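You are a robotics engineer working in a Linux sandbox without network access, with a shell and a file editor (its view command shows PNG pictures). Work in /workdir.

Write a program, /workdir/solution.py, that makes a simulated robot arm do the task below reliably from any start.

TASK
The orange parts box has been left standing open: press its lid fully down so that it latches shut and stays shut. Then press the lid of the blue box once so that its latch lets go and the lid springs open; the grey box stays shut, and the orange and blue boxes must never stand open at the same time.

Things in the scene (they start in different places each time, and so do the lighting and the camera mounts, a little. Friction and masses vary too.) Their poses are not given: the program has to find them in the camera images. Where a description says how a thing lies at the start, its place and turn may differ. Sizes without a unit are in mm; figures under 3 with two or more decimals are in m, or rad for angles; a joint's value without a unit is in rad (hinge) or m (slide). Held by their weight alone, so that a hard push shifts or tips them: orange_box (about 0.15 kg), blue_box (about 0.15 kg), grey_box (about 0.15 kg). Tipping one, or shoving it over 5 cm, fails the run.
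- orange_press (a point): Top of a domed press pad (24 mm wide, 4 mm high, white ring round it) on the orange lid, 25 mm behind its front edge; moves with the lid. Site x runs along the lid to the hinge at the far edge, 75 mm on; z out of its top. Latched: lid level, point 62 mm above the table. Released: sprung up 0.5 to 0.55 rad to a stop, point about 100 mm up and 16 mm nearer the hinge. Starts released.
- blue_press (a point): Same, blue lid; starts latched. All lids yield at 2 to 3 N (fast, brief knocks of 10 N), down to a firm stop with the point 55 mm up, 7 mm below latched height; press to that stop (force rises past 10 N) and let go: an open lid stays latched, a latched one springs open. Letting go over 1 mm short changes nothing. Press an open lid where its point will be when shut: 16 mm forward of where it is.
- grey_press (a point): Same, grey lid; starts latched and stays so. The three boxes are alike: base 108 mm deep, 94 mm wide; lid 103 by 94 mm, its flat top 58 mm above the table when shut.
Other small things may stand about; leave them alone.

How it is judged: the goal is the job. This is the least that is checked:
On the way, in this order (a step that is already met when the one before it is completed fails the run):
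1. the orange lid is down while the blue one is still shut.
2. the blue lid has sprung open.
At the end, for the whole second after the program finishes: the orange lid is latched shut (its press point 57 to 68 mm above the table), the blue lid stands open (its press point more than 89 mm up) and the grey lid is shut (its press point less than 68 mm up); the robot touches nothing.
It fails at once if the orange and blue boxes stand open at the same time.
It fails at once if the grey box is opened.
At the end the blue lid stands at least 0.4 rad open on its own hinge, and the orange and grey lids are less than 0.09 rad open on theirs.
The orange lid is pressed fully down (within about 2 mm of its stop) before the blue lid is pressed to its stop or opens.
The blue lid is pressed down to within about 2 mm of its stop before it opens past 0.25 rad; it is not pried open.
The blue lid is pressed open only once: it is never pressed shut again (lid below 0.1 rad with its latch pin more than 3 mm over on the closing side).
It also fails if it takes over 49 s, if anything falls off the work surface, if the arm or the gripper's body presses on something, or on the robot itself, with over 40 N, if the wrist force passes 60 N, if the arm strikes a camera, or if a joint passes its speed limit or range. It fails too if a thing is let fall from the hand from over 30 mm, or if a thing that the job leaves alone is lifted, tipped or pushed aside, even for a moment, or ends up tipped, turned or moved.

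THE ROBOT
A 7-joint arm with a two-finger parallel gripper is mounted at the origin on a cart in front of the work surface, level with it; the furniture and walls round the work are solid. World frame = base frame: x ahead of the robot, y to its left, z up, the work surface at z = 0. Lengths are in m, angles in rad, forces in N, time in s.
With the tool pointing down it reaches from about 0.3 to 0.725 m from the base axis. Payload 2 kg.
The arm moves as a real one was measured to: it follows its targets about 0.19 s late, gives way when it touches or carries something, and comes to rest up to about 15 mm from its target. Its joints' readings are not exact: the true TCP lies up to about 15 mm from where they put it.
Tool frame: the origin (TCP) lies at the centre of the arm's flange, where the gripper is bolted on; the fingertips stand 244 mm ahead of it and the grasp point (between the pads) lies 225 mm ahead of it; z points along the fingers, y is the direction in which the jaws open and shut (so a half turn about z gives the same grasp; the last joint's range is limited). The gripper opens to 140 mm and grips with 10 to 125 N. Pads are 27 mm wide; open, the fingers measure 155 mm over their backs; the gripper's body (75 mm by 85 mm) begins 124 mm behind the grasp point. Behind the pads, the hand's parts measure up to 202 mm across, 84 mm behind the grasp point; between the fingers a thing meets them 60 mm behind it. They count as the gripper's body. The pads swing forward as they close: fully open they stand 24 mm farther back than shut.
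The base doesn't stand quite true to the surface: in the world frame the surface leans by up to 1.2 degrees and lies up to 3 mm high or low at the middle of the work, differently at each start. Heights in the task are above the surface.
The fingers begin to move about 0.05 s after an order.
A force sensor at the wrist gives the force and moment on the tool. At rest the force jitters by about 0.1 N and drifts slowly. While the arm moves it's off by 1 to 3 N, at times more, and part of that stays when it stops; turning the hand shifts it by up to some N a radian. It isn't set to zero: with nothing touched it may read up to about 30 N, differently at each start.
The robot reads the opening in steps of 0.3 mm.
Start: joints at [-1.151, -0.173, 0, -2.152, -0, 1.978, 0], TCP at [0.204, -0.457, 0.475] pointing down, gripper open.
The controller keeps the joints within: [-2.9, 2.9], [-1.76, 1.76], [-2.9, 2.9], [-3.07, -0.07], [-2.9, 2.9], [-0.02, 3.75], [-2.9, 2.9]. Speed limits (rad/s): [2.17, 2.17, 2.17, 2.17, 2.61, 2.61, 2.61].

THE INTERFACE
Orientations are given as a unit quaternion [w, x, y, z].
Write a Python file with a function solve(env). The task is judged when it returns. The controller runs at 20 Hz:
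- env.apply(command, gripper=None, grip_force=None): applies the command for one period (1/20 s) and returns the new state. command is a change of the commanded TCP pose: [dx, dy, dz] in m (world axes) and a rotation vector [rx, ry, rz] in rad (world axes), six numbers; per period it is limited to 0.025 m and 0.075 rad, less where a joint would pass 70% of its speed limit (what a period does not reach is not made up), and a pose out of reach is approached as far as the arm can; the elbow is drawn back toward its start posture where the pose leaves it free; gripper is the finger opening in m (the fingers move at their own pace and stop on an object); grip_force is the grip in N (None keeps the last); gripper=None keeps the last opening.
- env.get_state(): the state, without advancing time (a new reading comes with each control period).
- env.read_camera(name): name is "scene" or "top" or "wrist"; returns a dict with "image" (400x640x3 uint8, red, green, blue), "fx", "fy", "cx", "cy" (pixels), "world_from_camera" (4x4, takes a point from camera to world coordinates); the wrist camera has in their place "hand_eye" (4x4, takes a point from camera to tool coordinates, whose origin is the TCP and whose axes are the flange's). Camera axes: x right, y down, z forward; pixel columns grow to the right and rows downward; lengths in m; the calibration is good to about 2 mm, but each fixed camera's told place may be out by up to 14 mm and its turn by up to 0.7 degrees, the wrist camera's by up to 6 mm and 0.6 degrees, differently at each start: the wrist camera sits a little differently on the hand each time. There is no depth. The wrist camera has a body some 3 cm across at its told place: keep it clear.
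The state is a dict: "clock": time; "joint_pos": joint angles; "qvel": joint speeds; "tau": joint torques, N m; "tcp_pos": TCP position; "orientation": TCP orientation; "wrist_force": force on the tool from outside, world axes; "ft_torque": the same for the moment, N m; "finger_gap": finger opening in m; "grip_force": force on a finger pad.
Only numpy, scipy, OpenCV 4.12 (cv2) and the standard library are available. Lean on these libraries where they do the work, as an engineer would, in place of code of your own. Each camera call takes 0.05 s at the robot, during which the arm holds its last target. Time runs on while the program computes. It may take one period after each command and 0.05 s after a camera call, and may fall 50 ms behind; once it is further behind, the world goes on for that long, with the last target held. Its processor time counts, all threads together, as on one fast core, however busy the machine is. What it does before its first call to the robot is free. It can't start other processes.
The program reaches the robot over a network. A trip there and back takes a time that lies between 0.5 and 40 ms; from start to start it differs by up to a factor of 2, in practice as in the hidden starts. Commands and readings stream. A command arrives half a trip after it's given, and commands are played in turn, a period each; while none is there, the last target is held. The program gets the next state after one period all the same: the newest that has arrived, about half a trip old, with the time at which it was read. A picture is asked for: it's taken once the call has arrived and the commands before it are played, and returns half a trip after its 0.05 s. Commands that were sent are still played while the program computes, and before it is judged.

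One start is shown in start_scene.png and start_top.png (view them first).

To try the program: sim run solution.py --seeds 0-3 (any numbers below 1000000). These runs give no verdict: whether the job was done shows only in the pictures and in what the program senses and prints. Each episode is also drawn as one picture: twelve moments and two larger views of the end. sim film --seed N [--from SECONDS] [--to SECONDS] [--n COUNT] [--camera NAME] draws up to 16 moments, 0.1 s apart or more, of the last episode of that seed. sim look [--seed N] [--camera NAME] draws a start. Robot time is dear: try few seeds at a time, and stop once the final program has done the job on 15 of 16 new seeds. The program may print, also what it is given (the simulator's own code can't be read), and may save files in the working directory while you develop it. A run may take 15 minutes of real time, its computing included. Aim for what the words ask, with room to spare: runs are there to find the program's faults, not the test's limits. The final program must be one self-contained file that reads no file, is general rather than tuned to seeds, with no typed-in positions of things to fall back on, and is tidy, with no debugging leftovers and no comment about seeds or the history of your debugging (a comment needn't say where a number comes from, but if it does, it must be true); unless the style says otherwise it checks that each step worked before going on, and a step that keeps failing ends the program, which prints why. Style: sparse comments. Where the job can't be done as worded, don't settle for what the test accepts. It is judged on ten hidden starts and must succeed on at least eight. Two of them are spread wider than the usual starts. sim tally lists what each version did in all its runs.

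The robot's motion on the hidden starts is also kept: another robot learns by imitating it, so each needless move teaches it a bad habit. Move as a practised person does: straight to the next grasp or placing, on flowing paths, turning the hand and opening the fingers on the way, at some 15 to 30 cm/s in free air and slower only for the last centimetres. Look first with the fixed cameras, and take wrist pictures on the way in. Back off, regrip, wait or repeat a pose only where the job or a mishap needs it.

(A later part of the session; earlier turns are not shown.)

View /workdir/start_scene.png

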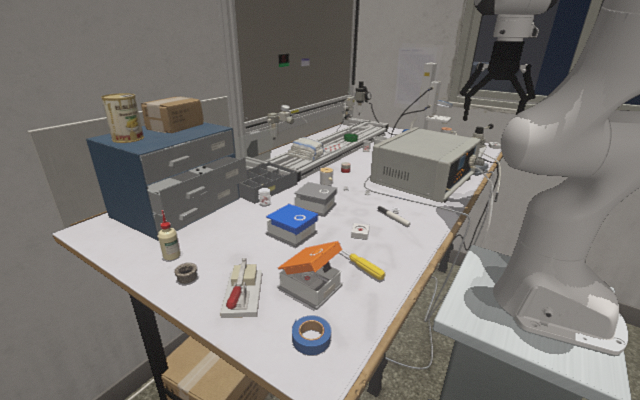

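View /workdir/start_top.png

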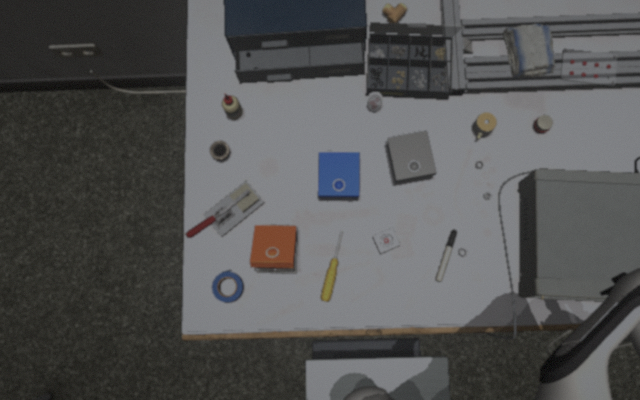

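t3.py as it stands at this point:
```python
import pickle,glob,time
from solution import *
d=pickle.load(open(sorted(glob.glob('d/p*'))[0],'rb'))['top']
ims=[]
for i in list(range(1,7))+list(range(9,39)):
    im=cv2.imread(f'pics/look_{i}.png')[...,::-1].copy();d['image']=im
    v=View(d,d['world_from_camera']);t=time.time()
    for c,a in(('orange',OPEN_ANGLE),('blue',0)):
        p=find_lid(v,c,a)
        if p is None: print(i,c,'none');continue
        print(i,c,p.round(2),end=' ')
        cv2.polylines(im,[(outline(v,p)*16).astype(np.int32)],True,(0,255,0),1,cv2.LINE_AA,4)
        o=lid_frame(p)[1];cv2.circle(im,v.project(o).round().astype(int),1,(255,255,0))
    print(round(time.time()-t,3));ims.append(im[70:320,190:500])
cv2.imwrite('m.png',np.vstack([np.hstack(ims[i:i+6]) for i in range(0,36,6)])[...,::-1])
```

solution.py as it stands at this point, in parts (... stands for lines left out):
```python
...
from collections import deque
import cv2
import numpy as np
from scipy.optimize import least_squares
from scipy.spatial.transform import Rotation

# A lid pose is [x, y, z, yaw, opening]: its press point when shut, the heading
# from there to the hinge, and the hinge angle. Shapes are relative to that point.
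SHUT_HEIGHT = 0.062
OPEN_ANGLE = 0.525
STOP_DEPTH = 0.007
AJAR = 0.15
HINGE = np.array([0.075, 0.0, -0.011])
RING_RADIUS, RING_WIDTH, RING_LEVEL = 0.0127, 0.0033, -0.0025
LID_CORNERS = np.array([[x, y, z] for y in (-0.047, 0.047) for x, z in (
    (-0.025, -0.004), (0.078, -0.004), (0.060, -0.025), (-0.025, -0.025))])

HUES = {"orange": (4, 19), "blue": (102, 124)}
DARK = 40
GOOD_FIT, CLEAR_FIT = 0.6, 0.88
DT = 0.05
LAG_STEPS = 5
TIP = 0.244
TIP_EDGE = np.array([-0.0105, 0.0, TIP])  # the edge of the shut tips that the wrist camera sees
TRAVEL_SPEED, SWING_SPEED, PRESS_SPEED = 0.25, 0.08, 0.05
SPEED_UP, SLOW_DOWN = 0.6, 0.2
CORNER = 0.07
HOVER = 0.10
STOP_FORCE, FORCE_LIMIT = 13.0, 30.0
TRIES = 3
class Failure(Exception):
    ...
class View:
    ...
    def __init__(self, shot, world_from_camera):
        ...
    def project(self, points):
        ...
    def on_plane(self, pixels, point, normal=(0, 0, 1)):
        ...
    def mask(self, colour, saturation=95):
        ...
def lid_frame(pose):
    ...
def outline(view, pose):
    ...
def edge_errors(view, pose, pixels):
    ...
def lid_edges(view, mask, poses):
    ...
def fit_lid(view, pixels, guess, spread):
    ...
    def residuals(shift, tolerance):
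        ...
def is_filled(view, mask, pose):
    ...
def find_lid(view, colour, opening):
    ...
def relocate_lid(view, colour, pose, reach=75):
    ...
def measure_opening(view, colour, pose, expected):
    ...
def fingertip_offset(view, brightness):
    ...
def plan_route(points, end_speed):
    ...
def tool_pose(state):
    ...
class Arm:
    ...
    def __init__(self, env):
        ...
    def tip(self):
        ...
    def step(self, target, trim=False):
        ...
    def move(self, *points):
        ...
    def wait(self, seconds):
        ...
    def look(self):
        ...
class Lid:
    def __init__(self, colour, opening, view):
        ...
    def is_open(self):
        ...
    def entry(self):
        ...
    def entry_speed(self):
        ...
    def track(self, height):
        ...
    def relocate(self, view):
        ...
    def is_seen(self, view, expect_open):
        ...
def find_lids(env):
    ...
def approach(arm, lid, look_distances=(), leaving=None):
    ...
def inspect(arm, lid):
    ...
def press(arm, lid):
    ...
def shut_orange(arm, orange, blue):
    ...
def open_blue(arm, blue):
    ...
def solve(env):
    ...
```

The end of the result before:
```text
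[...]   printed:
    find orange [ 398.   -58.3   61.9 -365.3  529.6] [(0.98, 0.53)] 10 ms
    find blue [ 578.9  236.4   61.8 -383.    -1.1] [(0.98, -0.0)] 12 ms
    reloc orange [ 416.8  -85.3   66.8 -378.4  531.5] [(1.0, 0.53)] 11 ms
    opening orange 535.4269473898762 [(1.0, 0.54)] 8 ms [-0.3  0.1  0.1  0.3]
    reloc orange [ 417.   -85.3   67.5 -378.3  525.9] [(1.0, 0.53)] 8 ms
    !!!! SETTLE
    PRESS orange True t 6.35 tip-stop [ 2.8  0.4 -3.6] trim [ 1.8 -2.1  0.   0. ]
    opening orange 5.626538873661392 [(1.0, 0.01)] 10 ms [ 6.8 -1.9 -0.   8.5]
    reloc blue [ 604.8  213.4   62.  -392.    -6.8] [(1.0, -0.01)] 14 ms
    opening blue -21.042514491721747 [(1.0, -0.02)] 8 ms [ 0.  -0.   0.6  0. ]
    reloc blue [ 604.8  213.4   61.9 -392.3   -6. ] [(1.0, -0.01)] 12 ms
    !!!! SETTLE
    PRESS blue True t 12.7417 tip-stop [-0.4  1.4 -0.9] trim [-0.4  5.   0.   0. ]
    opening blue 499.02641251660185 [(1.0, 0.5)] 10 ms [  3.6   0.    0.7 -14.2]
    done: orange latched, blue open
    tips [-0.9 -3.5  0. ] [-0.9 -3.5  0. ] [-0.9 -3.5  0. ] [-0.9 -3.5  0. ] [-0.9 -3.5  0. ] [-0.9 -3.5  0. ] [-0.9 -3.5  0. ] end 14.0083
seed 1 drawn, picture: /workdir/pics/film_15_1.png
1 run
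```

```bash
cd /workdir; sed -i 's/^AJAR = 0.15/AJAR = 0.2/' solution.py; python3 - <<'E'
import pickle,glob
from solution import *
for f in sorted(glob.glob('d/p*')):
    d=pickle.load(open(f,'rb'))
    for n in('top','scene'):
        v=View(d[n],d[n]['world_from_camera']);print(n,find_lid(v,'orange',OPEN_ANGLE),find_lid(v,'blue',0.))
E
cat solution.py
```

```text
top [ 0.39798923 -0.05830733  0.0618692  -0.36529137  0.52958291] [ 0.57890643  0.23638888  0.06184232 -0.38302786 -0.00107215]
scene None [ 0.58588706  0.23175887  0.06179664 -0.47528293  0.00358058]
top [ 0.45625487  0.18651848  0.0618882  -0.20901798  0.52865393] [ 6.07450372e-01  1.47468500e-01  6.18582639e-02 -1.76674650e-01
 -3.21424016e-04]
scene None [ 0.57483689  0.1694722   0.0618122  -0.30063594  0.00253105]
"""Latch the orange box, then pop the blue one open, pressing with the shut fingertips."""
from collections import deque

import cv2
import numpy as np
from scipy.optimize import least_squares
from scipy.spatial.transform import Rotation

# A lid pose is [x, y, z, yaw, opening]: its press point when shut, the heading
# from there to the hinge, and the hinge angle. Shapes are relative to that point.
SHUT_HEIGHT = 0.062
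OPEN_ANGLE = 0.525
STOP_DEPTH = 0.007
AJAR = 0.2
HINGE = np.array([0.075, 0.0, -0.011])
RING_RADIUS, RING_WIDTH, RING_LEVEL = 0.0127, 0.0033, -0.0025
LID_CORNERS = np.array([[x, y, z] for y in (-0.047, 0.047) for x, z in (
    (-0.025, -0.004), (0.078, -0.004), (0.060, -0.025), (-0.025, -0.025))])

HUES = {"orange": (4, 19), "blue": (102, 124)}
DARK = 40
GOOD_FIT, CLEAR_FIT = 0.6, 0.88

DT = 0.05
LAG_STEPS = 5
TIP = 0.244
TIP_EDGE = np.array([-0.0105, 0.0, TIP])  # the edge of the shut tips that the wrist camera sees
TRAVEL_SPEED, SWING_SPEED, PRESS_SPEED = 0.25, 0.08, 0.05
SPEED_UP, SLOW_DOWN = 0.6, 0.2
CORNER = 0.07
HOVER = 0.10
STOP_FORCE, FORCE_LIMIT = 13.0, 30.0
TRIES = 3


class Failure(Exception):
    pass


class View:
    """One picture, with the camera's pose in the world."""

    def __init__(self, shot, world_from_camera):
        self.hsv = cv2.cvtColor(cv2.GaussianBlur(shot["image"], (3, 3), 0.6), cv2.COLOR_RGB2HSV)
        self.focal = np.array([shot["fx"], shot["fy"]])
        self.centre = np.array([shot["cx"], shot["cy"]])
        self.rot = world_from_camera[:3, :3]
        self.pos = world_from_camera[:3, 3]

    def project(self, points):
        local = (points - self.pos) @ self.rot
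        return local[..., :2] / local[..., 2:] * self.focal + self.centre

    def on_plane(self, pixels, point, normal=(0, 0, 1)):
        flat = (np.atleast_2d(pixels) - self.centre) / self.focal
        rays = np.c_[flat, np.ones(len(flat))] @ self.rot.T
        return self.pos + rays * ((point - self.pos) @ normal / (rays @ normal))[:, None]

    def mask(self, colour, saturation=95):
        low, high = HUES[colour]
        return cv2.inRange(self.hsv, (low, saturation, DARK), (high, 255, 255))


def lid_frame(pose):
    heading = cv2.Rodrigues(np.array([0, 0, pose[3]]))[0]
    rot = heading @ cv2.Rodrigues(np.array([0, pose[4], 0]))[0]
    return rot, pose[:3] + (heading - rot) @ HINGE


def outline(view, pose):
    rot, origin = lid_frame(pose)
    corners = view.project(LID_CORNERS @ rot.T + origin)
    return corners[cv2.convexHull(corners.astype(np.float32), returnPoints=False)[:, 0]]


def edge_errors(view, pose, pixels):
    """Signed distance, in pixels, from each edge pixel to the lid's outline or its ring."""
    hull = outline(view, pose)
    sides = np.roll(hull, -1, axis=0) - hull
    normals = sides[:, ::-1] * [1, -1] / np.linalg.norm(sides, axis=1)[:, None]
    to_outline = (pixels @ normals.T - (hull * normals).sum(axis=1)).max(axis=1)
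    rot, origin = lid_frame(pose)
    ring = origin + RING_LEVEL * rot[:, 2]
    radii = np.linalg.norm(view.on_plane(pixels, ring, rot[:, 2]) - ring, axis=1)
    scale = view.focal[0] / np.linalg.norm(ring - view.pos)
    to_ring = (RING_WIDTH / 2 - np.abs(radii - RING_RADIUS)) * scale
    return np.maximum(to_outline, to_ring) + 0.5


def lid_edges(view, mask, poses):
    """Edge pixels of the mask round the given poses, less those made by the dark fingers."""
    hull = cv2.convexHull(np.vstack([outline(view, pose) for pose in poses]).astype(np.int32))
    margin = 0.015 * view.focal[0] / np.linalg.norm(poses[0][:3] - view.pos)
    region = cv2.fillConvexPoly(np.zeros_like(mask), hull, 1)
    cv2.polylines(region, [hull], True, 1, int(2 * margin))
    hidden = cv2.dilate((view.hsv[..., 2] < DARK).astype(np.uint8), np.ones((7, 7), np.uint8))
    inner = cv2.erode(mask, cv2.getStructuringElement(cv2.MORPH_CROSS, (3, 3)))
    pixels = np.argwhere((mask > inner) & (region > hidden))[:, ::-1].astype(float)
    return pixels[::len(pixels) // 250 + 1]


def fit_lid(view, pixels, guess, spread):
    """Refine a pose known to within spread. Returns it and the share of edges it explains."""
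    if len(pixels) < 60:
        return guess, 0.0

    def residuals(shift, tolerance):
        errors = edge_errors(view, guess + shift * spread, pixels)
        return np.r_[errors / np.hypot(1, errors / tolerance), 3 * shift]

    shift = np.zeros(5)
    for tolerance in (8.0, 2.0):
        shift = least_squares(residuals, shift, args=(tolerance,), method="lm",
                              ftol=1e-3, xtol=1e-3, max_nfev=60).x
    pose = guess + shift * spread
    return pose, np.mean(np.abs(edge_errors(view, pose, pixels)) < 2)


def is_filled(view, mask, pose):
    """Whether what shows inside the outline has the lid's colour."""
    inside = cv2.fillConvexPoly(np.zeros_like(mask), outline(view, pose).astype(np.int32), 1) > 0
    return np.count_nonzero(mask[inside]) > 0.7 * np.count_nonzero(view.hsv[..., 2][inside] >= DARK)


def find_lid(view, colour, opening):
    """Search a whole picture for a lid, taking each hole in its colour for the white ring."""
    rot, origin = lid_frame(np.array([0, 0, SHUT_HEIGHT, 0, opening]))
    ring = origin + RING_LEVEL * rot[:, 2]
    best, best_share = None, GOOD_FIT
    for saturation in (140, 120, 160, 100, 180):
        mask = view.mask(colour, saturation)
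        contours, tree = cv2.findContours(mask, cv2.RETR_CCOMP, cv2.CHAIN_APPROX_NONE)
        for i, contour in enumerate(contours):
            parent = tree[0, i, 3]
            if parent < 0 or cv2.contourArea(contour) < 30:
                continue
            centre = view.on_plane(cv2.minEnclosingCircle(contour)[0], ring)[0]
            box = view.on_plane(cv2.boxPoints(cv2.minAreaRect(contours[parent])), ring)
            guesses = [np.r_[centre[:2] - ring[0] * side / np.linalg.norm(side), SHUT_HEIGHT,
                             np.arctan2(side[1], side[0]), opening]
                       for side in (box - np.roll(box, 1, axis=0))[:, :2]]
            pixels = lid_edges(view, mask, guesses)
            guess = min(guesses, key=lambda pose: np.abs(edge_errors(view, pose, pixels)).clip(max=5).sum())
            if not is_filled(view, mask, guess):
                continue
            pose, share = fit_lid(view, lid_edges(view, mask, [guess]), guess, [0.02, 0.02, 0.001, 0.5, 0.01])
            if share > best_share:
                best, best_share = pose, share
        if best_share > CLEAR_FIT:
            break
    return best


def relocate_lid(view, colour, pose, reach=75):
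    """Slide the lid's outline onto its colour, then refine. Returns None if it does not fit."""
    mask = view.mask(colour)
    score = np.where(mask > 0, 1, np.where(view.hsv[..., 2] < DARK, 0, -1)).astype(np.float32)
    hull = outline(view, pose).round().astype(np.int32)
    left, top, width, height = cv2.boundingRect(hull)
    if max(width, height) > max(mask.shape):
        return None
    shape = cv2.fillConvexPoly(np.zeros((height, width), np.float32), hull - [left, top], 1.0)
    window = cv2.warpAffine(score, np.float32([[1, 0, reach - left], [0, 1, reach - top]]),
                            (width + 2 * reach, height + 2 * reach))
    peak = cv2.minMaxLoc(cv2.matchTemplate(window, shape, cv2.TM_CCORR))[3]
    point = lid_frame(pose)[1]
    moved = view.on_plane(view.project(point) + peak - reach, point)[0]
    guess = pose + np.r_[moved - point, 0, 0]
    found, share = fit_lid(view, lid_edges(view, mask, [guess]), guess, [0.03, 0.03, 0.006, 0.06, 0.015])
    if share > GOOD_FIT and abs(found[2] - pose[2]) < 0.025 and is_filled(view, mask, found):
        return found
    return None


def measure_opening(view, colour, pose, expected):
    """The hinge angle of a lid whose box has been located, or None if it cannot be made out."""
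    guesses = [np.r_[pose[:4], opening] for opening in (expected, OPEN_ANGLE / 2, OPEN_ANGLE - expected)]
    pixels = lid_edges(view, view.mask(colour), guesses)
    best, best_share = None, GOOD_FIT
    for guess in guesses:
        found, share = fit_lid(view, pixels, guess, [0.004, 0.004, 0.002, 0.03, 0.4])
        if share > best_share:
            best, best_share = found[4], share
        if best_share > CLEAR_FIT:
            break
    return best


def fingertip_offset(view, brightness):
    """Correction to the wrist camera's place, from where it sees the shut fingertips.

    The view is posed in tool coordinates. Returns None if the tips do not stand out.
    """
    left, top = view.project(TIP_EDGE).astype(int) - [40, 28]
    dark = brightness[top:top + 60, left:left + 80] < DARK + 10
    dark = cv2.morphologyEx(dark.astype(np.uint8), cv2.MORPH_OPEN, np.ones((5, 15), np.uint8))
    rows = np.flatnonzero(dark.any(axis=1))
    if len(rows) < 6 or rows[0] == 0:
        return None
    columns = np.flatnonzero(dark[rows[2]])
    if not 20 < np.ptp(columns) < 36:
        return None
    return TIP_EDGE - view.on_plane([left + columns.mean(), top + rows[0] - 0.5], TIP_EDGE)[0]


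def plan_route(points, end_speed):
    """Positions, one per period, along straight legs joined by rounded corners."""
    path = [points[0]]
    u = np.linspace(0, 1, 20)[:, None]
    for before, corner, after in zip(points, points[1:], points[2:]):
        ends = []
        for other in (before, after):
            length = max(np.linalg.norm(other - corner), 1e-6)
            share = 0.75 if other is points[0] or other is points[-1] else 0.5
            ends.append(corner + (other - corner) * min(CORNER / length, share))
        path.extend((1 - u) ** 2 * ends[0] + 2 * u * (1 - u) * corner + u ** 2 * ends[1])
    path = np.array(path + [points[-1]])
    lengths = np.r_[0, np.cumsum(np.linalg.norm(np.diff(path, axis=0), axis=1))]
    travelled, speed, marks = 0.0, 0.0, []
    while not marks or travelled < lengths[-1]:
        braking = np.sqrt(end_speed ** 2 + 2 * SLOW_DOWN * (lengths[-1] - travelled))
        speed = min(speed + SPEED_UP * DT, TRAVEL_SPEED, braking)
        travelled += speed * DT
        marks.append(travelled)
    return np.column_stack([np.interp(marks, lengths, axis) for axis in path.T])


def tool_pose(state):
    pose = np.eye(4)
    pose[:3, :3] = Rotation.from_quat(state["orientation"], scalar_first=True).as_matrix()
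    pose[:3, 3] = state["tcp_pos"]
    return pose


class Arm:
    """Steers the fingertips, as [x, y, z, yaw], with the tool pointing down."""

    def __init__(self, env):
        self.env = env
        self.state = env.get_state()
        pose = tool_pose(self.state)
        self.target = np.r_[pose[:3, 3] - [0, 0, TIP], np.arctan2(pose[1, 0], pose[0, 0])]
        self.sent = self.target.copy()
        self.trim = np.zeros(4)
        self.past_targets = deque([self.target] * (LAG_STEPS + 1), LAG_STEPS + 1)
        self.forces = deque(maxlen=8)
        self.brightness = 0
        self.camera_offset = np.zeros(3)

    @property
    def tip(self):
        return (tool_pose(self.state) @ [0, 0, TIP, 1])[:3]

    def step(self, target, trim=False):
        """One period. With trim, the arm's steady sideways error is worked off as well."""
        earlier, delayed = self.past_targets[0], self.past_targets[1]
        if trim and np.linalg.norm((delayed - earlier)[:2]) < 0.04 * DT:
            self.trim[:2] = np.clip(self.trim[:2] + 0.12 * (delayed - np.r_[self.tip, 0])[:2], -0.015, 0.015)
        change = target + self.trim - self.sent
        change[:3] /= max(1, np.linalg.norm(change[:3]) / 0.02)
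        change[3] = np.clip(change[3], -0.06, 0.06)
        self.state = self.env.apply([*change[:3], 0, 0, change[3]], gripper=0.0, grip_force=40)
        self.sent += change
        self.target = target
        self.past_targets.append(target)
        self.forces.append(self.state["wrist_force"][2])

    def move(self, *points):
        for point in plan_route([self.target[:3], *points], 0.02):
            self.step(np.r_[point, self.target[3]])

    def wait(self, seconds):
        for _ in range(round(seconds / DT)):
            self.step(self.target)

    def look(self):
        before = self.env.get_state()
        shot = self.env.read_camera("wrist")
        after = self.state = self.env.get_state()
        # The picture is taken at the beginning of the call's 0.05 s.
        late = 1 - DT / max(after["clock"] - before["clock"], DT)
        start, end = tool_pose(before), tool_pose(after)
        tool = start + late * (end - start)
        view = View(shot, np.array(shot["hand_eye"]))
        if after["finger_gap"] < 0.002:
            # Only the fingers stay dark from picture to picture.
            self.brightness = np.maximum(self.brightness, view.hsv[..., 2])
            offset = fingertip_offset(view, self.brightness)
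            if offset is not None:
                self.camera_offset = offset
        view.pos = tool[:3, :3] @ (view.pos + self.camera_offset) + tool[:3, 3]
        view.rot = tool[:3, :3] @ view.rot
        return view


class Lid:
    def __init__(self, colour, opening, view):
        self.colour = colour
        self.pose = find_lid(view, colour, opening)
        self.seen_close = False

    @property
    def is_open(self):
        return self.pose[4] > AJAR

    @property
    def entry(self):
        """Where the press begins, a little above the press point, as [x, y, z, yaw]."""
        return np.r_[lid_frame(self.pose)[1] + [0, 0, 0.015], self.pose[3]]

    @property
    def entry_speed(self):
        return SWING_SPEED if self.is_open else PRESS_SPEED

    def track(self, height):
        """The press point's place when it has been pushed down to this height."""
        arc = np.array([lid_frame(np.r_[self.pose[:4], opening])[1]
                        for opening in np.linspace(0, max(self.pose[4], 0), 6)])
        return np.array([np.interp(height, arc[:, 2], axis) for axis in arc.T[:2]])

    def relocate(self, view):
        pose = relocate_lid(view, self.colour, self.pose)
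        if pose is not None:
            self.pose = pose
        return pose is not None

    def is_seen(self, view, expect_open):
        opening = measure_opening(view, self.colour, self.pose, OPEN_ANGLE if expect_open else 0.0)
        return opening is not None and (opening > AJAR) == expect_open


def find_lids(env):
    for camera in ("top", "top", "scene"):
        shot = env.read_camera(camera)
        view = View(shot, np.array(shot["world_from_camera"]))
        lids = Lid("orange", OPEN_ANGLE, view), Lid("blue", 0.0, view)
        if all(lid.pose is not None for lid in lids):
            return lids
    raise Failure("the fixed cameras do not show both lids")


def approach(arm, lid, look_distances=(), leaving=None):
    """Travel to the lid's entry, aiming by wrist pictures taken at the given distances from it.

    When leaving another lid, that one is checked in passing: unless it is seen
    to be shut, the move is broken off and the result is False.
    """
    start, goal = arm.target, lid.entry
    height = max(start[2], lid.pose[2] + HOVER)
    lift = [np.r_[start[:2], height]] if leaving else []
    route = plan_route([start[:3], *lift, np.r_[goal[:2], height], goal[:3]], lid.entry_speed)
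    remaining = np.linalg.norm(route[:, :2] - goal[:2], axis=1)
    progress = 1 - remaining / max(remaining[0], 1e-6)
    turn = (goal[3] - start[3] + np.pi) % (2 * np.pi) - np.pi
    looks = list(look_distances)
    lid.seen_close = not looks
    pull, correction = np.zeros(4), np.zeros(4)
    for point, done in zip(route, progress):
        pull += 0.45 * (lid.entry - goal - pull)
        correction += 0.45 * (pull - correction)
        arm.step(np.r_[point, start[3] + done * turn] + correction, trim=done > 0.9)
        if leaving:
            if arm.tip[2] > height - 0.02:
                if not leaving.is_seen(arm.look(), expect_open=False):
                    return False
                leaving = None
        elif looks and np.linalg.norm(arm.tip[:2] - lid.entry[:2]) < looks[0]:
            looks.pop(0)
            lid.seen_close = lid.relocate(arm.look()) and not looks
    return leaving is None


def inspect(arm, lid):
    """After a mishap: come to rest above the lid and find it afresh, open or shut."""
    heading = np.array([np.cos(lid.pose[3]), np.sin(lid.pose[3])])
    for attempt in range(TRIES):
        height = lid.pose[2] + HOVER + 0.03 * attempt
        arm.move(np.r_[arm.target[:2], height], np.r_[lid.pose[:2] + 0.025 * attempt * heading, height])
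        arm.wait(0.6)
        view = arm.look()
        lid.relocate(view)
        opening = measure_opening(view, lid.colour, lid.pose, lid.pose[4])
        if opening is not None:
            lid.pose[4] = OPEN_ANGLE if opening > AJAR else 0.0
            if lid.relocate(view):
                return
    raise Failure(f"the wrist camera cannot make out the {lid.colour} lid")


def press(arm, lid):
    """Push the lid down until the force shows its stop. Returns whether the stop was felt.

    The fingertips follow the lid's arc: they grip it, and would drag the box if they went straight down.
    """
    if not lid.seen_close:
        inspect(arm, lid)
        approach(arm, lid)
    stop = lid.pose[2] - STOP_DEPTH
    rest = np.median(arm.forces)
    heights = deque([np.inf] * 3, 3)
    speed = lid.entry_speed
    while arm.tip[2] > stop - 0.02 and arm.target[2] > stop - 0.07:
        target = arm.target.copy()
        if target[2] < stop + 0.015:
            speed = max(speed - 0.01, PRESS_SPEED)
        off_track = target[:2] - lid.track(target[2])
        if np.linalg.norm(off_track) < 0.006:
            target[2] -= speed * DT
        target[:2] = lid.track(target[2]) + 0.7 * off_track
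        arm.step(target, trim=arm.tip[2] > lid.entry[2] - 0.015)
        heights.append(arm.tip[2])
        force = min(arm.forces[-1], arm.forces[-2]) - rest
        if force > FORCE_LIMIT or (force > STOP_FORCE and heights[0] - heights[-1] < 0.001):
            return abs(arm.tip[2] - stop) < 0.02
    return False


def shut_orange(arm, orange, blue):
    """Latch the orange lid; ends at the blue lid's entry."""
    # The fixed camera's error is much the same for both boxes.
    orange_to_blue = blue.pose[:3] - orange.pose[:3]
    approach(arm, orange, (0.17, 0.025))
    blue.pose[:3] = orange.pose[:3] + orange_to_blue
    for _ in range(TRIES):
        if press(arm, orange) and approach(arm, blue, (0.04,), leaving=orange):
            return
        inspect(arm, orange)
        if not orange.is_open:
            approach(arm, blue, (0.04,))
            return
        approach(arm, orange)
    raise Failure("the orange lid does not latch")


def open_blue(arm, blue):
    for _ in range(TRIES):
        press(arm, blue)
        arm.move(np.r_[arm.target[:2], blue.pose[2] + HOVER])
        if blue.is_seen(arm.look(), expect_open=True):
            return
        inspect(arm, blue)
        if blue.is_open:
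            return
        approach(arm, blue)
    raise Failure("the blue lid does not spring open")


def solve(env):
    cv2.setNumThreads(1)
    arm = Arm(env)
    try:
        orange, blue = find_lids(env)
        shut_orange(arm, orange, blue)
        open_blue(arm, blue)
        print("done: orange latched, blue open")
    except Failure as failure:
        print("stopped:", failure)
        arm.move(np.r_[arm.target[:2], max(arm.target[2], SHUT_HEIGHT + HOVER)])
```

```bash
cd /workdir; python3 - <<'E'
s=open('solution.py').read()
s=s.replace('''    for camera in ("top", "top", "scene"):
        shot = env.read_camera(camera)''','''    for _ in range(TRIES):
        shot = env.read_camera("top")''').replace("the fixed cameras do not show both lids","the top camera does not show both lids")
open('solution.py','w').write(s)
E
for s in $(seq 40 89); do sim look --seed $s --camera top >/dev/null; done
cat > t5.py <<'E'
import pickle,glob
from solution import *
d=pickle.load(open(sorted(glob.glob('d/p*'))[0],'rb'))['top']
rng=np.random.default_rng(0)
V={'plain':lambda i:i,'dim':lambda i:i*.6+rng.normal(0,2,i.shape),'bright':lambda i:i*1.6,'warm':lambda i:i*[1.12,1,.82],'cold':lambda i:i*[.85,1,1.15],'haze':lambda i:i*.85+25,'blur':lambda i:cv2.GaussianBlur(i,(0,0),.7)}
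bad={k:[] for k in V};P=[]
for i in list(range(1,7))+list(range(9,89)):
    im=cv2.imread(f'pics/look_{i}.png')[...,::-1].astype(float);ref={}
    for k,f in V.items():
        d['image']=np.clip(f(im),0,255).astype(np.uint8);v=View(d,d['world_from_camera'])
        for c,a in(('orange',OPEN_ANGLE),('blue',0.)):
            p=find_lid(v,c,a);r=ref.setdefault(c,p)
            if p is None: bad[k].append((i,c[0],'none'))
            elif r is None or abs(p[3])>.9 or np.linalg.norm(p[:2]-r[:2])>.006: bad[k].append((i,c[0],'off'))
            elif k=='plain':P.append(p)
for k in bad:print(k,len(bad[k]),bad[k][:12])
print(np.min(P,0),np.max(P,0))
E
python3 t5.py
```

```text
plain 1 [(78, 'o', 'none')]
dim 10 [(20, 'o', 'off'), (24, 'b', 'off'), (40, 'o', 'off'), (41, 'o', 'off'), (47, 'b', 'off'), (56, 'o', 'off'), (62, 'o', 'off'), (62, 'b', 'off'), (70, 'b', 'off'), (78, 'o', 'none')]
bright 3 [(17, 'o', 'none'), (35, 'o', 'off'), (78, 'o', 'none')]
warm 39 [(6, 'b', 'none'), (9, 'b', 'none'), (11, 'b', 'off'), (14, 'b', 'none'), (16, 'b', 'none'), (18, 'b', 'none'), (19, 'b', 'none'), (20, 'b', 'none'), (21, 'b', 'off'), (22, 'b', 'off'), (24, 'b', 'none'), (25, 'b', 'none')]
cold 24 [(5, 'o', 'none'), (6, 'o', 'none'), (14, 'o', 'none'), (23, 'o', 'none'), (24, 'o', 'none'), (25, 'o', 'none'), (33, 'o', 'none'), (34, 'o', 'none'), (35, 'o', 'none'), (39, 'o', 'none'), (40, 'o', 'none'), (41, 'o', 'none')]
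haze 24 [(17, 'o', 'off'), (18, 'b', 'none'), (19, 'b', 'none'), (20, 'b', 'none'), (24, 'b', 'none'), (27, 'o', 'off'), (34, 'o', 'none'), (35, 'o', 'off'), (40, 'b', 'none'), (41, 'o', 'none'), (53, 'o', 'none'), (53, 'b', 'none')]
blur 3 [(9, 'o', 'off'), (72, 'o', 'off'), (78, 'o', 'none')]
[ 0.36203822 -0.1721301   0.06182062 -0.66045163 -0.00233247] [0.64363502 0.3425878  0.06195307 0.63464224 0.53064906]
```

```bash
cd /workdir; python3 - <<'E'
import cv2,numpy as np
S=[];ims=[]
for i in list(range(1,7))+list(range(9,89)):
    im=cv2.imread(f'pics/look_{i}.png')[60:330,190:470];h=cv2.cvtColor(im,cv2.COLOR_BGR2HSV)
    r=[i]
    for lo,hi in((4,19),(100,124)):
        m=cv2.inRange(h,(lo,70,30),(hi,255,255));n,l,st,c=cv2.connectedComponentsWithStats(m);k=1+st[1:,4].argmax();r+=list(np.median(h[l==k],0))
    r+=list(np.median(im.reshape(-1,3),0));S.append(r)
    if i in(78,17,35,41): ims.append(cv2.resize(im,None,fx=3,fy=3,interpolation=cv2.INTER_NEAREST))
S=np.array(S);np.set_printoptions(suppress=True,linewidth=200);print(np.percentile(S,[0,5,50,95,100],axis=0));print(S[S[:,0]==78])
cv2.imwrite('m.png',np.vstack([np.hstack(ims[:2]),np.hstack(ims[2:])]))
E
```

View /workdir/m.png

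```text
[[  1.      7.    108.    103.    108.    129.    100.    110.    111.    115.   ]
 [  5.25    8.25  151.25  108.25  109.25  140.75  102.25  121.25  119.25  119.125]
 [ 45.5    10.    185.    129.5   111.    177.    119.    136.    133.    132.   ]
 [ 83.75   12.    189.    143.    112.    192.75  140.75  148.    145.75  145.   ]
 [ 88.     13.    190.    157.    113.    196.    144.    155.    150.    149.   ]]
[[ 78.   7. 108. 108. 113. 139. 102. 121. 119. 118.]]
```

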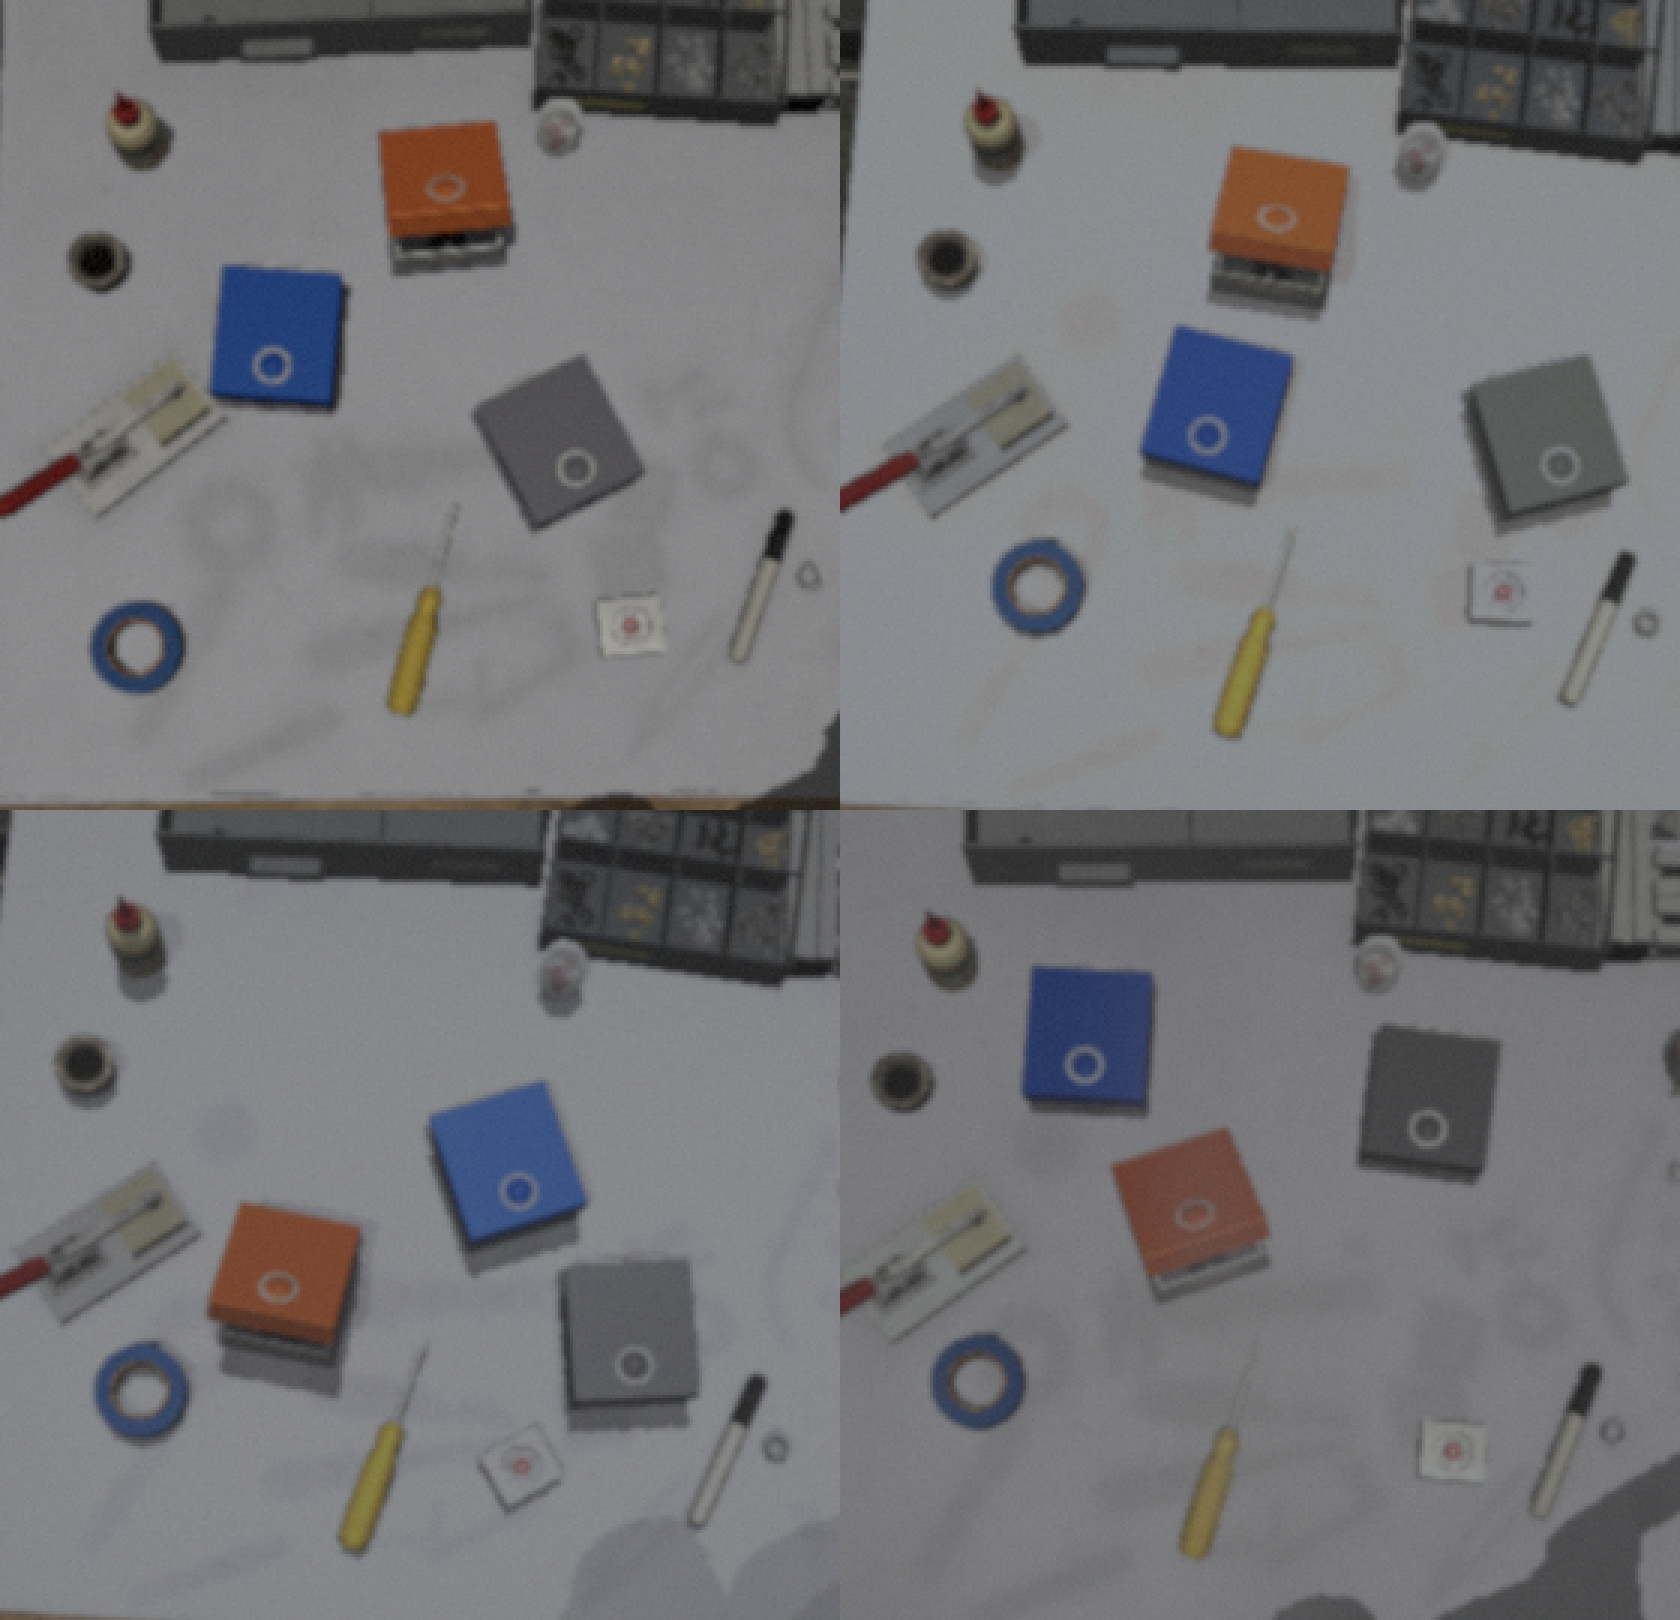

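```bash
cd /workdir; cp solution.py v1.py; python3 - <<'E'
s=open('solution.py').read()
def rep(a,b):
    global s
    assert s.count(a)==1,a
    s=s.replace(a,b)
rep('''        self.hsv = cv2.cvtColor(cv2.GaussianBlur(shot["image"], (3, 3), 0.6), cv2.COLOR_RGB2HSV)
''','''        samples = shot["image"][::8, ::8].reshape(-1, 3).astype(float)
        levels = samples.sum(axis=1)
        white = np.median(samples[levels >= np.percentile(levels, 70)], axis=0)
        image = cv2.transform(shot["image"], np.diag(white.mean() / white))
        self.hsv = cv2.cvtColor(cv2.GaussianBlur(image, (3, 3), 0.6), cv2.COLOR_RGB2HSV)
''')
rep('''    def mask(self, colour, saturation=95):
        low, high = HUES[colour]
        return cv2.inRange(self.hsv, (low, saturation, DARK), (high, 255, 255))
''','''    def mask(self, colour, pale=45, vivid=95):
        """Vivid pixels of the colour, and paler ones (glare) if their surroundings are pale too."""
        low, high = HUES[colour]
        saturation = self.hsv[..., 1] & cv2.inRange(self.hsv, (low, pale, DARK), (high, 255, 255))
        nearby = cv2.dilate(saturation, np.ones((7, 7), np.uint8))
        return cv2.compare(saturation, np.minimum(cv2.convertScaleAbs(nearby, alpha=0.7), vivid), cv2.CMP_GT)
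''')
rep('(4, 19), "blue": (102, 124)','(3, 19), "blue": (100, 126)')
a=s.index("def find_lid(");b=s.index("def relocate_lid")
s=s[:a]+'''def shifted(view, pose, pixel_shift):
    point = lid_frame(pose)[1]
    return pose + np.r_[view.on_plane(view.project(point) + pixel_shift, point)[0] - point, 0, 0]


def find_lid(view, colour, opening):
    """Search a whole picture: try each lid-sized patch of the colour in its four headings."""
    level = lid_frame(np.array([0, 0, SHUT_HEIGHT, 0, opening]))[1]
    best, best_share = None, GOOD_FIT
    for pale in (45, 90, 130):
        mask = view.mask(colour, pale, vivid=150)
        for contour in cv2.findContours(mask, cv2.RETR_EXTERNAL, cv2.CHAIN_APPROX_SIMPLE)[0]:
            rect = cv2.minAreaRect(contour)
            corners = view.on_plane(cv2.boxPoints(rect), level)[:, :2]
            sides = corners - np.roll(corners, 1, axis=0)
            if np.abs(np.linalg.norm(sides, axis=1) - 0.1).max() > 0.03:
                continue
            for side in sides:
                guess = np.r_[corners.mean(axis=0), SHUT_HEIGHT, np.arctan2(side[1], side[0]), opening]
                middle = cv2.minAreaRect(outline(view, guess).astype(np.float32))[0]
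                guess = shifted(view, guess, np.subtract(rect[0], middle))
                pose, share = fit_lid(view, lid_edges(view, mask, [guess]), guess, [0.02, 0.02, 0.001, 0.3, 0.01])
                if share > best_share and is_filled(view, mask, pose):
                    best, best_share = pose, share
        if best_share > CLEAR_FIT:
            break
    return best


'''+s[b:]
rep('''    point = lid_frame(pose)[1]
    moved = view.on_plane(view.project(point) + peak - reach, point)[0]
    guess = pose + np.r_[moved - point, 0, 0]
''','''    guess = shifted(view, pose, np.subtract(peak, reach))
''')
open('solution.py','w').write(s)
E
time python3 t5.py
cat > t6.py <<'E'
import pickle,glob,solution as S
from solution import *
np.set_printoptions(precision=1,suppress=True,linewidth=200)
rng=np.random.default_rng(0)
def glare(i):
    g=np.exp(-((np.arange(640)[None]-340)**2+(np.arange(400)[:,None]-220)**2)/2/70**2)[...,None]
    return np.where(i.max(2,keepdims=True)>40,i+g*80,i)
V={'plain':lambda i:i,'dim':lambda i:i*.7,'bright':lambda i:i*1.3,'warm':lambda i:i*[1.12,1,.82],'cold':lambda i:i*[.85,1,1.15],'glare':glare}
E={k:[] for k in V}
for f in sorted(glob.glob('d/r*'))[-6:]:
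    d=pickle.load(open(f,'rb'))
    for i,(n,a,b,c) in enumerate(d['pics']):
        fs=[x for x in d['fits'] if x[0]==i]
        if n!='wrist' or not fs: continue
        _,R,p,(pose,q),px=max(fs,key=lambda x:x[3][1])
        v0=View(c,np.eye(4));u=px.astype(int);col='orange' if np.median(v0.hsv[u[:,1],u[:,0],0])<50 else 'blue'
        for k,fn in V.items():
            v=View(dict(c,image=np.clip(fn(c['image'].astype(float)),0,255).astype(np.uint8)),np.eye(4));v.rot,v.pos=R,p
            r=relocate_lid(v,col,pose+np.r_[rng.uniform(-.025,.025,2),rng.uniform(-.008,.008),rng.uniform(-.04,.04),0])
            o=measure_opening(v,col,pose+np.r_[rng.uniform(-.006,.006,2),0,0,0],rng.choice([0,OPEN_ANGLE]))
            E[k].append([np.nan if r is None else np.linalg.norm((r-pose)[:2])*1e3,np.nan if o is None else abs(o-pose[4])*1e3])
for k,e in E.items(): print(k,len(e),'fails',np.isnan(e).sum(0),'median',np.nanmedian(e,0),'max',np.nanmax(e,0))
E
python3 t6.py
```

```text
plain 9 [(5, 'o', 'off'), (6, 'o', 'off'), (17, 'o', 'off'), (28, 'o', 'off'), (55, 'o', 'off'), (74, 'o', 'off'), (76, 'b', 'off'), (80, 'o', 'off'), (83, 'o', 'off')]
dim 73 [(2, 'b', 'off'), (3, 'b', 'off'), (5, 'o', 'off'), (6, 'o', 'off'), (6, 'b', 'off'), (9, 'o', 'off'), (9, 'b', 'off'), (10, 'o', 'off'), (11, 'o', 'off'), (13, 'o', 'off'), (14, 'o', 'off'), (17, 'o', 'off')]
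bright 19 [(5, 'o', 'off'), (6, 'o', 'off'), (11, 'b', 'off'), (15, 'o', 'off'), (15, 'b', 'off'), (17, 'o', 'off'), (26, 'b', 'off'), (27, 'o', 'off'), (28, 'o', 'off'), (30, 'o', 'off'), (54, 'o', 'off'), (55, 'o', 'off')]
warm 12 [(5, 'o', 'off'), (6, 'o', 'off'), (17, 'o', 'off'), (28, 'o', 'off'), (35, 'o', 'off'), (55, 'o', 'off'), (69, 'o', 'off'), (74, 'o', 'off'), (76, 'b', 'off'), (80, 'o', 'off'), (83, 'o', 'off'), (86, 'o', 'off')]
cold 14 [(5, 'o', 'off'), (6, 'o', 'off'), (15, 'o', 'off'), (17, 'o', 'off'), (28, 'o', 'off'), (35, 'o', 'off'), (55, 'o', 'off'), (69, 'o', 'off'), (72, 'o', 'off'), (74, 'o', 'off'), (76, 'b', 'off'), (80, 'o', 'off')]
haze 22 [(5, 'o', 'off'), (6, 'o', 'off'), (11, 'b', 'off'), (15, 'o', 'off'), (15, 'b', 'off'), (17, 'o', 'off'), (26, 'b', 'off'), (27, 'o', 'off'), (28, 'o', 'off'), (31, 'o', 'off'), (42, 'b', 'off'), (54, 'o', 'off')]
blur 20 [(3, 'b', 'off'), (5, 'o', 'off'), (6, 'o', 'off'), (11, 'b', 'off'), (15, 'o', 'off'), (15, 'b', 'off'), (17, 'o', 'off'), (18, 'b', 'off'), (22, 'b', 'off'), (28, 'o', 'off'), (31, 'o', 'off'), (35, 'o', 'none')]
[ 0.36422177 -0.17198311  0.06182607 -0.64081145 -0.0021742 ] [0.64421755 0.34170048 0.06196085 0.61247244 0.5305461 ]
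plain 33 fails [0 0] median [0.2 6.8] max [ 3.3 39.5]
dim 33 fails [0 0] median [0.3 5.8] max [ 2.5 36.6]
bright 33 fails [0 0] median [0.3 8.5] max [ 2.8 34.2]
warm 33 fails [0 0] median [0.2 8. ] max [ 2.2 29.5]
cold 33 fails [0 0] median [0.3 7.2] max [ 1.6 32.3]
glare 33 fails [2 2] median [ 1.  29.1] max [ 5.3 69.9]

real	2m58.983s
user	2m59.296s
sys	0m2.808s
```

```bash
cd /workdir; cat > t7.py <<'E'
import pickle,glob,solution as S
from solution import *
np.set_printoptions(precision=2,suppress=True,linewidth=200)
d=pickle.load(open(sorted(glob.glob('d/p*'))[0],'rb'))['top']
f=S.fit_lid;L=[]
def g(view,px,guess,sp):
    p,q=f(view,px,guess,sp);e=edge_errors(view,p,px);R,o=lid_frame(p);a=np.linspace(0,6.28,24)
    u=view.project(np.c_[np.cos(a)*RING_RADIUS,np.sin(a)*RING_RADIUS,a*0+RING_LEVEL]@R.T+o).round().astype(int)
    L.append((p[3],q,np.mean(1/(1+e**2)),view.hsv[u[:,1],u[:,0],1].mean()));return p,q
S.fit_lid=g
for i,c in((1,0),(5,0),(6,0),(17,0),(28,0),(55,0),(74,0),(76,1),(80,0),(83,0),(78,0),(3,1)):
    d['image']=cv2.imread(f'pics/look_{i}.png')[...,::-1].copy();L.clear()
    find_lid(View(d,d['world_from_camera']),('orange','blue')[c],(OPEN_ANGLE,0.)[c]);print(i,*np.array(L[:4]),len(L))
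E
python3 t7.py
```

```text
1 [  1.12   0.51   0.39 167.25] [ -0.38   0.98   0.59 105.71] [ -1.85   0.65   0.51 164.83] [  2.78   0.63   0.49 171.46] 4
5 [  1.16   0.54   0.42 166.21] [ -0.4    0.66   0.46 105.83] [ -1.71   0.68   0.5  172.92] [  2.85   0.65   0.49 173.92] 12
6 [-0.08  0.64  0.49 94.04] [ -1.38   0.72   0.6  146.92] [ -3.08   0.59   0.45 152.38] [  1.46   0.5    0.41 147.92] 12
17 [  0.05   0.66   0.48 164.92] [ -1.39   0.69   0.47 174.58] [ -3.08   0.69   0.52 174.21] [  1.54   0.63   0.47 174.25] 12
28 [  1.12   0.71   0.57 171.04] [ -0.27   0.66   0.44 103.04] [ -1.75   0.54   0.41 169.12] [  2.79   0.57   0.43 166.62] 12
55 [ -0.01   0.63   0.46 100.29] [ -1.6    0.7    0.53 167.33] [  2.97   0.59   0.48 169.62] [  1.26   0.53   0.42 164.38] 12
74 [  1.28   0.61   0.45 167.38] [ -0.21   0.66   0.5  164.33] [ -1.63   0.73   0.53 172.29] [  2.96   0.65   0.52 174.12] 12
76 [  1.41   0.63   0.56 163.08] [-0.18  0.59  0.46 73.04] [ -1.73   0.63   0.55 162.25] [  2.98   0.5    0.38 194.33] 12
80 [  1.34   0.52   0.43 159.33] [ -0.19   0.65   0.51 111.79] [ -1.49   0.74   0.53 160.25] [  3.07   0.57   0.49 162.42] 12
83 [  1.27   0.54   0.42 168.79] [ -0.02   0.69   0.49 104.  ] [ -1.58   0.73   0.6  170.08] [  3.01   0.63   0.48 171.58] 12
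78 [ 0.31  0.82  0.55 67.42] [ -1.19   0.53   0.4  105.12] [ -2.84   0.58   0.46 101.  ] [  1.78   0.48   0.37 100.42] 8
3 [  1.39   0.62   0.54 157.54] [-0.21  0.73  0.44 45.88] [ -1.74   0.62   0.54 156.92] [  2.96   0.56   0.4  179.25] 12
```

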